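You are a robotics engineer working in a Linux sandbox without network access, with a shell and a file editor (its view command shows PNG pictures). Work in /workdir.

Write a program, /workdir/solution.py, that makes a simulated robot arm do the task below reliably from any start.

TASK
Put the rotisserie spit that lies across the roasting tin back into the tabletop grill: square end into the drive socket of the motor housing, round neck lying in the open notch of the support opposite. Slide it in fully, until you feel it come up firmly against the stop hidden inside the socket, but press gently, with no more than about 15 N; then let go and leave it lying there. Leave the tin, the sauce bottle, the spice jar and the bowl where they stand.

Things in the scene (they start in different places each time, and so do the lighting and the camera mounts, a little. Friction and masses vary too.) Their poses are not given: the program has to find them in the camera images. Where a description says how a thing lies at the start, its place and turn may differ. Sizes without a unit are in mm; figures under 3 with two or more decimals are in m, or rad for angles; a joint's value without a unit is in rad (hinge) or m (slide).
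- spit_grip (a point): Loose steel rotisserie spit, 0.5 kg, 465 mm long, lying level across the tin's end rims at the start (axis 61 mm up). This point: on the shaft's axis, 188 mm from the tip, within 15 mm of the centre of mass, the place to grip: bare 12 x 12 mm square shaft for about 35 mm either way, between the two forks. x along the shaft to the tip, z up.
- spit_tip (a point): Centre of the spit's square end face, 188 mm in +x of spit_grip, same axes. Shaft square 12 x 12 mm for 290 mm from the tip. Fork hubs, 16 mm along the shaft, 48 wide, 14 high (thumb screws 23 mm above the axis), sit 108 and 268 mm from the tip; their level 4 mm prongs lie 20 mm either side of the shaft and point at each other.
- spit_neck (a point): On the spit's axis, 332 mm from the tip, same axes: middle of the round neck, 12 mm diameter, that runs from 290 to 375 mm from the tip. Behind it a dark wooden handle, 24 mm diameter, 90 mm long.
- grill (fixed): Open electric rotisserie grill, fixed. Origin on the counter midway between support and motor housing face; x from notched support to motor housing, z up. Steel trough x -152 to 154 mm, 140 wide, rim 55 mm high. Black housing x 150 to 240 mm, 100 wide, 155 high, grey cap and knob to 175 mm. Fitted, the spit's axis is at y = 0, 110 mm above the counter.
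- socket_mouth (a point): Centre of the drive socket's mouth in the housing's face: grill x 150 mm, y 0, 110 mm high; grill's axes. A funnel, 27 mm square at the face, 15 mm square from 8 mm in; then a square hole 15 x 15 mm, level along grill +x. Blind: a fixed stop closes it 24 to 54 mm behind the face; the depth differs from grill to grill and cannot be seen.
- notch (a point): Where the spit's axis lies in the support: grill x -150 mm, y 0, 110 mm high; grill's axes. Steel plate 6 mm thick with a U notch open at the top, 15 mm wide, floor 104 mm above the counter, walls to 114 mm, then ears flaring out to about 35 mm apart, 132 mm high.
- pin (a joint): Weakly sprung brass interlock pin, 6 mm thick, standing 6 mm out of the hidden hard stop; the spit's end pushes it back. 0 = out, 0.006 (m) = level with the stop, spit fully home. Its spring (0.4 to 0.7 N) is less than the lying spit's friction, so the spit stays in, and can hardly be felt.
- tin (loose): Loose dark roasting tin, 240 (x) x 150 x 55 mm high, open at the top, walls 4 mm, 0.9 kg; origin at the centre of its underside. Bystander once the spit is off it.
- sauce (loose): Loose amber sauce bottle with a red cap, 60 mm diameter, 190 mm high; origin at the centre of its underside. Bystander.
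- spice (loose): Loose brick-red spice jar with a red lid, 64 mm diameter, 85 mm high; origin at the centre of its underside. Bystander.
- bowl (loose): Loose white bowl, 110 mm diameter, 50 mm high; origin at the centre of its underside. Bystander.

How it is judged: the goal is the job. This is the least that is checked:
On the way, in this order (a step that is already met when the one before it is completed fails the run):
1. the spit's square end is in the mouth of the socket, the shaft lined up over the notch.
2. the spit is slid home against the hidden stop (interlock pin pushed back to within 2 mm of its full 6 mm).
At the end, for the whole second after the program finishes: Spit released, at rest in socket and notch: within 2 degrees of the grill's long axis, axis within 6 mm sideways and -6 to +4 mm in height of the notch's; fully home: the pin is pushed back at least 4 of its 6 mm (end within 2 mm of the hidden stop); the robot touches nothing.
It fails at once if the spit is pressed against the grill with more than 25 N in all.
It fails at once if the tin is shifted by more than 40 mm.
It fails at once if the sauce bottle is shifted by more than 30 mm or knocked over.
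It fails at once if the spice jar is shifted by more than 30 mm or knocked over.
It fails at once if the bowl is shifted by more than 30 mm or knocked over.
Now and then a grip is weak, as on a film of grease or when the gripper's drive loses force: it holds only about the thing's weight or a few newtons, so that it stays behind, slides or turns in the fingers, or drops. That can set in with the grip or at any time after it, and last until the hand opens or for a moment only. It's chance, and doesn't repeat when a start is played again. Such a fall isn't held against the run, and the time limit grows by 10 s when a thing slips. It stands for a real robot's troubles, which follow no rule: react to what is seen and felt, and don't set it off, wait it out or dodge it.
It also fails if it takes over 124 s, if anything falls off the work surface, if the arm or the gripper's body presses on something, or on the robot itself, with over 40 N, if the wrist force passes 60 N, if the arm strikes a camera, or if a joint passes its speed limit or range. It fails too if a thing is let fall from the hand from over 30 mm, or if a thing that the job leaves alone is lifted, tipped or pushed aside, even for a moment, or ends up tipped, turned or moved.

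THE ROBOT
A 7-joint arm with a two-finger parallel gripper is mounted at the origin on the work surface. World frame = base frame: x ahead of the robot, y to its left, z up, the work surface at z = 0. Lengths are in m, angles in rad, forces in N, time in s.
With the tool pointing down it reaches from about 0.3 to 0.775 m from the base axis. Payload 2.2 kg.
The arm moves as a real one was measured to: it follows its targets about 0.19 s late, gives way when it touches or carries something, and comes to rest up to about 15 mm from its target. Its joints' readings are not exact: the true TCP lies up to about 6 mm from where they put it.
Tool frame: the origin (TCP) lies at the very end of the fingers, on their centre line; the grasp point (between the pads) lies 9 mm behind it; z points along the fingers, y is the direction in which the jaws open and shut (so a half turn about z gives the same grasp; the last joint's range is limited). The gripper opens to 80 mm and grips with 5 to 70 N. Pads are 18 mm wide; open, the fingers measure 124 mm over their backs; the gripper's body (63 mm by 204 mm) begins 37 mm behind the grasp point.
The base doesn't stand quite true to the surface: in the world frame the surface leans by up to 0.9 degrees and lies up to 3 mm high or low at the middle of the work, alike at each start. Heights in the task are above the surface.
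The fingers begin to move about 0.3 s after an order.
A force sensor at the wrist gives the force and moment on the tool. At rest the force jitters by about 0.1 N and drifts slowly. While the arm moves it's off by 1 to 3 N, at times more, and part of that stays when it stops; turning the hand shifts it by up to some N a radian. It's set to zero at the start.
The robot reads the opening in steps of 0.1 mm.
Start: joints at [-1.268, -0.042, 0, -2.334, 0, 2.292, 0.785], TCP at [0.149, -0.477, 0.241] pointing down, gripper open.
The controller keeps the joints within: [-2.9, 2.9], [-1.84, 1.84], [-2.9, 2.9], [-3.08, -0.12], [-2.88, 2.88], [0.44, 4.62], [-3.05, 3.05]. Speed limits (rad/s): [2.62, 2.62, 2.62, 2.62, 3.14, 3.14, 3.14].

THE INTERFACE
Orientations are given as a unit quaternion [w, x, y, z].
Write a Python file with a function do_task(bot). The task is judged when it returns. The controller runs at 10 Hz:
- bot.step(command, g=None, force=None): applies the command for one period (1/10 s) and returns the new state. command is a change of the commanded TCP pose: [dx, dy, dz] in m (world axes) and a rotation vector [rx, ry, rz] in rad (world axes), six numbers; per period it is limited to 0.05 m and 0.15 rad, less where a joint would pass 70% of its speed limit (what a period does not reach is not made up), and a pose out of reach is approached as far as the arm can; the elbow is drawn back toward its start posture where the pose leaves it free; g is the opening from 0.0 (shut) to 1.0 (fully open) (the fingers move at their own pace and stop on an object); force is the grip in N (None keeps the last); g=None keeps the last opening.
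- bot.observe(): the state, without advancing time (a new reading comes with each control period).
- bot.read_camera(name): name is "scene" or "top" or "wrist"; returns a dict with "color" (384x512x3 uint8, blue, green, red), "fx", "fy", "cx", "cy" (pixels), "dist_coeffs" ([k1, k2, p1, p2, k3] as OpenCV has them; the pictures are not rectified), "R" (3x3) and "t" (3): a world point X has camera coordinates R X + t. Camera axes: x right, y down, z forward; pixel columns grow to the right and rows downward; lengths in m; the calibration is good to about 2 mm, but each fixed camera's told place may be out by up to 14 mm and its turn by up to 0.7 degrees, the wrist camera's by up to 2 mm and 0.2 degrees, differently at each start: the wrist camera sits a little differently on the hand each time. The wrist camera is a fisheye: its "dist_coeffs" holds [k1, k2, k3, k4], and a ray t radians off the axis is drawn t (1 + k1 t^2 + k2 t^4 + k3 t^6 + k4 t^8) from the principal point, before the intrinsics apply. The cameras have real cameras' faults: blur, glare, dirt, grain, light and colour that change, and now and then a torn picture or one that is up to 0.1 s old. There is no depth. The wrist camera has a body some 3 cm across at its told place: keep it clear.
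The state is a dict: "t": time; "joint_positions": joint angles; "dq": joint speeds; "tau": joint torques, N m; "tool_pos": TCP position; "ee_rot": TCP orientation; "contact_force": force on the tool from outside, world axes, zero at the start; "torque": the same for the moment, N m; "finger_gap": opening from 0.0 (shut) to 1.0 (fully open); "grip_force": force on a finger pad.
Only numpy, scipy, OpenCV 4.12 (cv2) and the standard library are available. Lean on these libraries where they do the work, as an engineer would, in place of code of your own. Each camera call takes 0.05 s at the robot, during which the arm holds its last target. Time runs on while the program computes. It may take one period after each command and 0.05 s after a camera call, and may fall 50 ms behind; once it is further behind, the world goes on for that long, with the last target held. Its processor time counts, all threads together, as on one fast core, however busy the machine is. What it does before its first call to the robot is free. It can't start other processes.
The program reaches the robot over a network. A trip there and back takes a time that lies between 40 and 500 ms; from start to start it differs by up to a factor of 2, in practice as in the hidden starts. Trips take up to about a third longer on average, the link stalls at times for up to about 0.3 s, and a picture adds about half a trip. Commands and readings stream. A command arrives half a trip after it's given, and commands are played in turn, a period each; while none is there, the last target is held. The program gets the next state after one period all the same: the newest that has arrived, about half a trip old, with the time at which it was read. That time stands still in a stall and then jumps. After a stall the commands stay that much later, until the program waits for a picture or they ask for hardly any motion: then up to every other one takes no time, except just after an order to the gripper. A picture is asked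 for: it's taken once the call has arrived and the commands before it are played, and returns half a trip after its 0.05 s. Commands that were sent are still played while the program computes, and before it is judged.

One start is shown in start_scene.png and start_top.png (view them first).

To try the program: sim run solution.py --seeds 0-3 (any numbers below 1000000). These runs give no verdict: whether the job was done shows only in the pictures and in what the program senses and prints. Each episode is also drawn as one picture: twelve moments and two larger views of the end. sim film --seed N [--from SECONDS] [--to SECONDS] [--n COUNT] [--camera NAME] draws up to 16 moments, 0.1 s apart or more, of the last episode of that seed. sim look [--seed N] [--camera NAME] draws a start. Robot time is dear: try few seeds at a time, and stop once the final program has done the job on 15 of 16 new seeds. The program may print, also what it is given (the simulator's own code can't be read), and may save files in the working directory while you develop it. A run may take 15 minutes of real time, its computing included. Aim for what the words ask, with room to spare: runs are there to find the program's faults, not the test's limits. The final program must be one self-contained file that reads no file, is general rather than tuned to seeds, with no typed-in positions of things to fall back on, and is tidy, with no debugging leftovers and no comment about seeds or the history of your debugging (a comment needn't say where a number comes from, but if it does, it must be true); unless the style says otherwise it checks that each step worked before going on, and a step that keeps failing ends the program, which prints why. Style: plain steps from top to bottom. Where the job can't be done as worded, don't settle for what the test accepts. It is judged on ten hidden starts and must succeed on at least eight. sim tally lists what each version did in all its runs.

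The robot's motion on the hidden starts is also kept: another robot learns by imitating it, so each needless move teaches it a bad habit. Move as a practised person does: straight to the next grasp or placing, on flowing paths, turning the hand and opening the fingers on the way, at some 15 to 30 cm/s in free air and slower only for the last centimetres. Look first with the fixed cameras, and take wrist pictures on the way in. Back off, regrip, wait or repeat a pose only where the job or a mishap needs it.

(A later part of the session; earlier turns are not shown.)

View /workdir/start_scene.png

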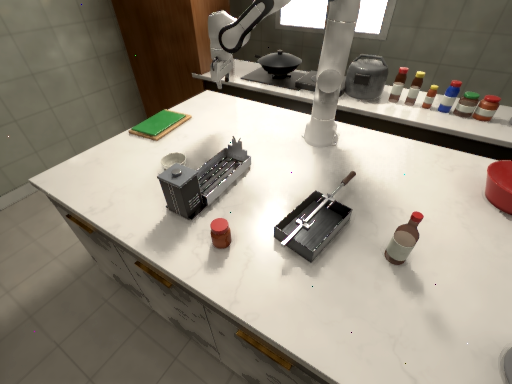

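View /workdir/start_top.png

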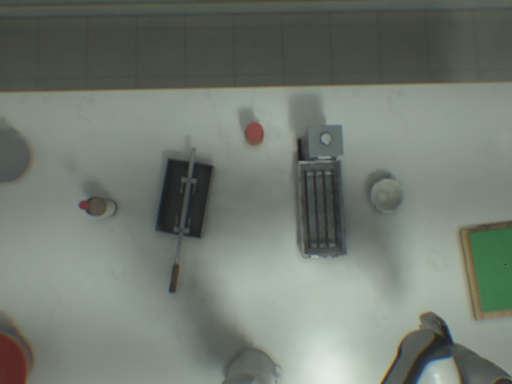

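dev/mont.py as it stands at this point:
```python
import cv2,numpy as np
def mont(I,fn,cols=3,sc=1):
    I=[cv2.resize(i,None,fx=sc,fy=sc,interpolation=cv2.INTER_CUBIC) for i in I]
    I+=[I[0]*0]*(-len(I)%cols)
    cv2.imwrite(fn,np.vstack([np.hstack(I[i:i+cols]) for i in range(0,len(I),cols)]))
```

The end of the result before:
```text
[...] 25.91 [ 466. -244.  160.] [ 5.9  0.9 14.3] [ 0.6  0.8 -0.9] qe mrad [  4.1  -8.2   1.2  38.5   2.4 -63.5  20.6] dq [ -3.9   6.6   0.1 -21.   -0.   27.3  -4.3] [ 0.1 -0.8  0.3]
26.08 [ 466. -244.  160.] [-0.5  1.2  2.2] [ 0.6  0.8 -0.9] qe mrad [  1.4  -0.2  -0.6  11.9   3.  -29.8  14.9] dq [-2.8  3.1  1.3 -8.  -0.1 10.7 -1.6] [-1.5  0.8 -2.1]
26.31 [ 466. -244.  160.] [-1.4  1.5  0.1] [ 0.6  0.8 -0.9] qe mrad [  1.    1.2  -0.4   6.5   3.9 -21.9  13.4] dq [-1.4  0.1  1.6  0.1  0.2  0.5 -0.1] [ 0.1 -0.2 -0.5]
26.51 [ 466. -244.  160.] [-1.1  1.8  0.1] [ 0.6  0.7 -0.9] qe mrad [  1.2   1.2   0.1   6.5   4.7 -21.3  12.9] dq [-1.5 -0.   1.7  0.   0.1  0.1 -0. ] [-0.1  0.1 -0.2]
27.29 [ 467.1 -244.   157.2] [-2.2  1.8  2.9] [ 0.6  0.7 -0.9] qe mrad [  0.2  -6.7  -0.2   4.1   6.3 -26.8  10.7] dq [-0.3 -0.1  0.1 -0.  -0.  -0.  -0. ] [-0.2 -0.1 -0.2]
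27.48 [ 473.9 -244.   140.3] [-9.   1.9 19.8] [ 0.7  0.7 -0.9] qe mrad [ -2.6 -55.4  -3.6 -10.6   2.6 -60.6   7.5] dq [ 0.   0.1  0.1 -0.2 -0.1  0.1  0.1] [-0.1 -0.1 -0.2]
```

```bash
cd /workdir; cat > dev/vis.py <<'E'
import itertools
import cv2
import numpy as np
from scipy.spatial.transform import Rotation

MM = 1e-3


# ---------------------------------------------------------------- poses (4 x 4 matrices)

def pose(x=0.0, y=0.0, z=0.0, roll=0.0, pitch=0.0, yaw=0.0):
    T = np.eye(4)
    T[:3, :3] = Rotation.from_euler("xyz", [roll, pitch, yaw]).as_matrix()
    T[:3, 3] = x, y, z
    return T


def shifted(T, d):
    """T moved by d = (translation, rotation vector), both in T's own axes."""
    D = np.eye(4)
    D[:3, :3] = Rotation.from_rotvec(d[3:]).as_matrix()
    D[:3, 3] = d[:3]
    return T @ D


def offset(A, B):
    """The d for which shifted(A, d) is B."""
    D = np.linalg.inv(A) @ B
    return np.r_[D[:3, 3], Rotation.from_matrix(D[:3, :3]).as_rotvec()]


def apply(T, X):
    return X @ T[:3, :3].T + T[:3, 3]


def heading(T):
    return np.arctan2(T[1, 0], T[0, 0])


def unit(v):
    return v / (np.linalg.norm(v, axis=-1, keepdims=True) + 1e-12)


# ---------------------------------------------------------------- pictures

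class Picture:
    """A camera picture with its calibration and its brightness gradient."""

    def __init__(self, shot):
        self.shot = shot
        self.from_world = np.eye(4)
        self.from_world[:3, :3], self.from_world[:3, 3] = shot["R"], shot["t"]
        self.eye = np.linalg.inv(self.from_world)[:3, 3]
        self.fisheye = len(shot["dist_coeffs"]) == 4
        grey = cv2.cvtColor(shot["color"], cv2.COLOR_BGR2GRAY).astype(np.float32)
        self.grey = cv2.GaussianBlur(grey, (0, 0), 0.8) / np.median(grey)
        slope = np.dstack([cv2.Scharr(self.grey, -1, 1, 0), cv2.Scharr(self.grey, -1, 0, 1)]) / 32
        self.gradient = slope / np.sqrt(cv2.GaussianBlur(self.grey, (0, 0), 3) + 0.1)[..., None]
        self.clear = np.ones(grey.shape, np.uint8)

    def project(self, X):
        """Pixels of world points; takes arrays of any shape, unlike OpenCV's slower functions."""
        c, k = self.shot, self.shot["dist_coeffs"]
        P = apply(self.from_world, X)
        r = np.hypot(P[..., 0], P[..., 1]) + 1e-9
        if self.fisheye:
            a = np.arctan2(r, P[..., 2])
        else:
            a, k = r / np.maximum(P[..., 2], 1e-3), [k[0], k[1], k[4], 0]
        s = a * a
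        s = a * (1 + s * (k[0] + s * (k[1] + s * (k[2] + s * k[3])))) / r
        return np.stack([c["fx"] * s * P[..., 0] + c["cx"], c["fy"] * s * P[..., 1] + c["cy"]], -1)


def sample(image, uv):
    flat = uv.astype(np.float32).reshape(uv.shape[0], -1, 2)
    return cv2.remap(image, flat, None, cv2.INTER_LINEAR).reshape(uv.shape[:-1] + image.shape[2:])


# ---------------------------------------------------------------- edge models (sizes in mm)

class Model:
    """Points along a thing's edges. Shade is 1 where the thing is darker than what is behind it,
    0 where it may be either."""

    def __init__(self):
        self.rows, self.solids = [], []

    def edge(self, a, b, face1, face2, shade, step, radius=0):
        a, b = np.array(a) * MM, np.array(b) * MM
        n = max(1, round(np.linalg.norm(b - a) / (step * MM)))
        for u in (np.arange(n) + 0.5) / n:
            self.rows.append(np.r_[a + u * (b - a), (b - a) / n, face1, face2, shade, radius * MM])

    def box(self, xs, ys, zs, shade=0, step=10, solid=True, along=(0, 1, 2)):
        span = np.array([xs, ys, zs], float)
        for i in along:
            j, k = (i + 1) % 3, (i + 2) % 3
            for sj, sk in itertools.product((0, 1), repeat=2):
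                ends = span.T.copy()
                ends[:, j], ends[:, k] = span[j, sj], span[k, sk]
                self.edge(*ends, np.eye(3)[j] * (2 * sj - 1), np.eye(3)[k] * (2 * sk - 1), shade, step)
        if solid:
            self.solid(xs, ys, zs)

    def rod(self, xs, y, z, radius, shade=0, step=10):
        for r in (radius, -radius):
            self.edge((xs[0], y, z), (xs[1], y, z), np.zeros(3), np.zeros(3), shade, step, r)

    def solid(self, xs, ys, zs):
        self.solids.append(np.array([xs, ys, zs], float).T * MM)

    def hides(self, eye, X):
        """Which of the points X are behind one of the solids, seen from eye (all in own axes)."""
        if not self.solids:
            return np.zeros(len(X), bool)
        boxes = np.array(self.solids) + np.array([[1], [-1]]) * 0.3 * MM
        t = (boxes[:, :, None] - X) / (eye - X + 1e-12)
        return (np.maximum(t.min(1).max(-1), 0) < np.minimum(t.max(1).min(-1), 1)).any(0)

    def outline(self, T, picture, others=()):
        """The visible edge points at pose T: place, stretch of edge, outward normal in the picture, shade."""
        rows = np.array(self.rows)
        X, along, face1, face2 = np.split(rows[:, :12], 4, axis=1)
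        shade, radius = rows[:, 12], rows[:, 13:]
        eye = apply(np.linalg.inv(T), picture.eye)
        side = unit(np.cross(along, eye - X)) * radius
        X = X + side
        front1, front2 = (((eye - X) * face).sum(1) > 0 for face in (face1, face2))
        world = apply(T, X)
        uv = picture.project(world)
        tangent = picture.project(apply(T, X + along / 2)) - picture.project(apply(T, X - along / 2))
        normal = unit(tangent[:, ::-1] * [1, -1])
        outward = picture.project(apply(T, X + unit(face1 + face2 + side) * MM)) - uv
        normal *= np.where((normal * outward).sum(1) < 0, -1, 1)[:, None]
        seen = ((front1 != front2) | (radius[:, 0] != 0)) & ~self.hides(eye, X)
        seen &= (np.linalg.norm(tangent, axis=1) > 1) & (sample(picture.clear, uv[None])[0] > 0)
        for model, place in others:
            back = np.linalg.inv(place)
            seen &= ~model.hides(apply(back, picture.eye), apply(back, world))
        return X[seen], tangent[seen], normal[seen], shade[seen]


def strength(slope, shade):
    """Gradient across an edge, squashed to 0..1."""
    slope = np.where(shade > 0, np.maximum(slope, 0), np.abs(slope))
    return slope / (slope + 0.03)


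def search(model, T, picture, shifts, others=(), blur=1.0, points=150):
    """Scores of the poses shifted(T, d), for each d in shifts."""
    X, _, normal, shade = model.outline(T, picture, others)
    keep = np.linspace(0, len(X) - 1, min(points, len(X))).astype(int)
    X, normal, shade = X[keep], normal[keep], shade[keep]
    turns = T[:3, :3] @ Rotation.from_rotvec(shifts[:, 3:]).as_matrix()
    world = X @ turns.transpose(0, 2, 1) + apply(T, shifts[:, :3])[:, None]
    gradient = sample(cv2.GaussianBlur(picture.gradient, (0, 0), blur), picture.project(world))
    return strength((gradient * normal).sum(-1), shade).mean(1)


def refine(model, T, picture, sigma, others=(), prior=None, widths=(4, 2.5, 1.5, 1, 1), dbg=None):
    """Pull the pose T onto the picture's edges; sigma says how far it may stray from prior.
    Returns the pose and the share of the outline that lies on an edge."""
    prior = T if prior is None else prior
    reach = np.arange(-12, 12.1, 0.5)
    for width in widths:
        X, tangent, normal, shade = model.outline(T, picture, others)
        if len(X) < 10:
            return T, 0.0
        uv = picture.project(apply(T, X))
        J = np.stack([((picture.project(apply(shifted(T, d), X)) - uv) * normal).sum(1) / 1e-4
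                      for d in np.eye(6) * 1e-4], 1)
        comb = (uv[:, None, None] + reach[:, None, None] * normal[:, None, None]
                + np.array([-0.33, 0, 0.33])[:, None] * tangent[:, None, None])
        slope = (sample(picture.gradient, comb).mean(2) * normal[:, None]).sum(-1)
        s = strength(slope, shade[:, None])
        left, mid, right = s[:, :-2], s[:, 1:-1], s[:, 2:]
        peak = (mid > left) & (mid >= right)
        place = reach[1:-1] + 0.25 * (right - left) / np.where(peak, 2 * mid - left - right, 1)
        weight = peak * mid ** 2
        d, pull = np.zeros(6), offset(T, prior)
        for _ in range(4):
            w = weight * np.exp(-0.5 * ((place - (J @ d)[:, None]) / width) ** 2)
            w /= w.sum(1, keepdims=True) + 0.08
            firm = w.sum(1)
            d = np.linalg.solve((J.T * firm) @ J / 4 + np.diag(sigma ** -2.0),
                                J.T @ (w * place).sum(1) / 4 + pull / sigma ** 2)
        T = shifted(T, d)
    if dbg is not None: dbg.update(X=X,firm=firm,res=(w*place).sum(1)/(firm+1e-9)-J@d,uv=uv,normal=normal)
    return T, firm.mean()


def grid(*axes):
    """All shifts on a grid; each of the six axes is (reach, step), or None to stay put."""
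    ticks = [[0.0] if a is None else np.arange(-round(a[0] / a[1]), round(a[0] / a[1]) + 1) * a[1] for a in axes]
    return np.stack(np.meshgrid(*ticks), -1).reshape(-1, 6)


def spread(x, y, z, roll, pitch, yaw):
    return np.r_[np.array([x, y, z]) * MM, np.radians([roll, pitch, yaw])]
E
cat > dev/mod.py <<'E'
from vis import *
def spit_model():
    """Origin at the grip point, x to the tip."""
    m = Model()
    m.box((-102, 188), (-6, 6), (-6, 6))
    for x, to_grip in ((80, -1), (-80, 1)):
        m.box((x - 8, x + 8), (-24, 24), (-7, 7), step=4)
        for y in (-20, 20):
            m.rod((x + 10 * to_grip, x + 42 * to_grip), y, 0, 2, step=8)
    m.rod((-187, -102), 0, 0, 6)
    m.rod((-277, -187), 0, 0, 12)
    return m
def grill_model():
    m = Model()
    m.box((-152, 154), (-70, 70), (0, 55), shade=1, solid=False)
    m.box((150, 240), (-50, 50), (0, 155), shade=1)
    return m
def draw(pic,items,sc=3,gam=.6,crop=None):
    im=(255*(pic.shot['color']/255.)**gam).astype(np.uint8)
    im=cv2.resize(im,None,fx=sc,fy=sc,interpolation=cv2.INTER_CUBIC)
    for m,T,*o in items:
        X,t,n,s=m.outline(T,pic,*o)
        for u in pic.project(apply(T,X)):
            cv2.circle(im,tuple(int(v) for v in (u+.5)*sc),1,(0,255,0),-1)
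    return im
E
cat > dev/t1.py <<'E'
import sys;sys.path.insert(0,'dev')
from mod import *
from mont import *
import pickle,glob,time
np.set_printoptions(precision=1,suppress=True,linewidth=200)
def show(T): return np.r_[T[:3,3]*1e3,Rotation.from_matrix(T[:3,:3]).as_euler('xyz',degrees=True)]
G=grill_model();S=spit_model()
out=[]
for f in sorted(glob.glob('data/e1*')):
    d=pickle.load(open(f,'rb')); ims=[]
    g0=pose(d['gr'][1],d['gr'][2],0,yaw=d['gr'][3])@pose(-.06)
    s0=pose(d['tin'][1],d['tin'][2],.061,yaw=d['tin'][3])@pose(-.03)
    Ts=[]
    for c in d['pics']:
        p=Picture(c)
        if p.fisheye: p.clear[290:]=0
        for m,T in ([(G,g0),(S,s0)] if c['tag']=='start' else [(S,s0)] if c['tag'][0]=='t' else [(G,g0)]):
            t=time.time()
            sh=grid((.036,.003),(.03,.003),None,None,None,(.04,.02))
            T=shifted(T,sh[search(m,T,p,sh).argmax()])
            t1=time.time()
            T,q=refine(m,T,p,spread(20,20,4,1,1,3) if p.fisheye else spread(20,20,.1,.01,.01,3))
            print(c['name'],c['tag'],m is G,show(T),round(q,2),round(t1-t,2),round(time.time()-t1,2))
            if p.fisheye: ims.append(draw(p,[(m,T)],sc=2))
        Ts.append(T)
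    out.append(Ts)
    mont([ims[i] for i in (1,3,4,5,7,9)],'m.png' if len(out)==1 else 'm2.png',2)
pickle.dump(out,open('data/Ts.pkl','wb'))
E
python3 dev/t1.py
```

View /workdir/m.png

```text
top start True [581.5 278.5  -0.    0.    0.  -12. ] 0.57 0.24 0.02
top start False [ 497.1 -268.    61.    -0.     0.   -10.1] 0.83 0.1 0.03
scene start True [578.2 269.5   0.    0.   -0.   -8.4] 0.55 0.07 0.02
scene start False [ 487.8 -290.7   61.    -0.     0.    -9.9] 0.88 0.05 0.02
wrist tin240 False [ 512.6 -280.3   57.2    0.    -0.2   -8.9] 0.85 0.09 0.02
wrist tin160 False [ 511.4 -279.9   60.5    0.2    0.8   -8.8] 0.81 0.07 0.02
wrist tin110 False [ 512.2 -279.5   57.8    0.4    0.8   -8.7] 0.73 0.06 0.02
wrist g260 True [590.1 272.5   9.8   2.7  -1.1 -10. ] 0.71 0.04 0.02
wrist g260b True [567.9 279.1   0.7   1.    0.1  -7.5] 0.52 0.06 0.02
wrist g160 True [556.  276.1  -1.   -0.1  -0.2  -9.2] 0.68 0.03 0.02
wrist g110 True [534.6 278.6  -0.3  -0.1  -0.5  -9.1] 0.68 0.02 0.02
scene g110 True [560.5 273.4   0.    0.    0.   -7.6] 0.51 0.08 0.02
top g110 True [577.2 271.9   0.   -0.   -0.  -14. ] 0.46 0.08 0.02
wrist gp True [579.8 269.6   3.1  -0.4  -0.1  -8.5] 0.51 0.06 0.02
wrist gb True [594.8 272.5  -0.5  -0.1  -0.   -8.9] 0.71 0.03 0.02
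wrist gs True [602.  257.5  -8.7  -0.3  -3.2  -8.3] 0.57 0.08 0.03
top start True [ 527.8 -245.6    0.    -0.    -0.     3.9] 0.56 0.05 0.02
top start False [486.1 255.1  61.    0.    0.  -10.4] 0.84 0.05 0.02
scene start True [ 527.  -237.9   -0.     0.    -0.     3. ] 0.72 0.06 0.02
scene start False [482.4 261.3  61.   -0.   -0.  -10.6] 0.85 0.05 0.02
wrist tin240 False [493.2 264.2  65.    0.3  -0.1 -10.1] 0.83 0.07 0.03
wrist tin160 False [492.4 263.7  65.    0.7   0.1 -10. ] 0.79 0.06 0.03
wrist tin110 False [492.7 263.1  66.1   1.    0.5 -10. ] 0.71 0.04 0.03
wrist g260 True [ 533.7 -250.4    6.8   -1.    -1.6    2.5] 0.58 0.03 0.02
wrist g260b True [ 542.9 -243.8  -11.6   -1.2   -2.4    1.4] 0.64 0.05 0.02
wrist g160 True [ 518.8 -242.1  -10.9   -0.2    0.8    2.1] 0.7 0.03 0.01
wrist g110 True [ 510.  -246.    -0.9   -0.     0.1    1.3] 0.63 0.02 0.01
scene g110 True [ 526.6 -238.1    0.     0.    -0.     3. ] 0.76 0.06 0.03
top g110 True [ 529.5 -238.4   -0.     0.    -0.    -2.4] 0.44 0.05 0.02
wrist gp True [ 514.1 -250.9   -2.2    0.5    2.1    2.4] 0.51 0.06 0.02
wrist gb True [ 518.6 -242.4  -13.7   -0.3    0.     2.4] 0.75 0.03 0.01
wrist gs True [ 545.6 -252.6   -3.2   -1.3   -2.5    2.8] 0.52 0.08 0.03
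```

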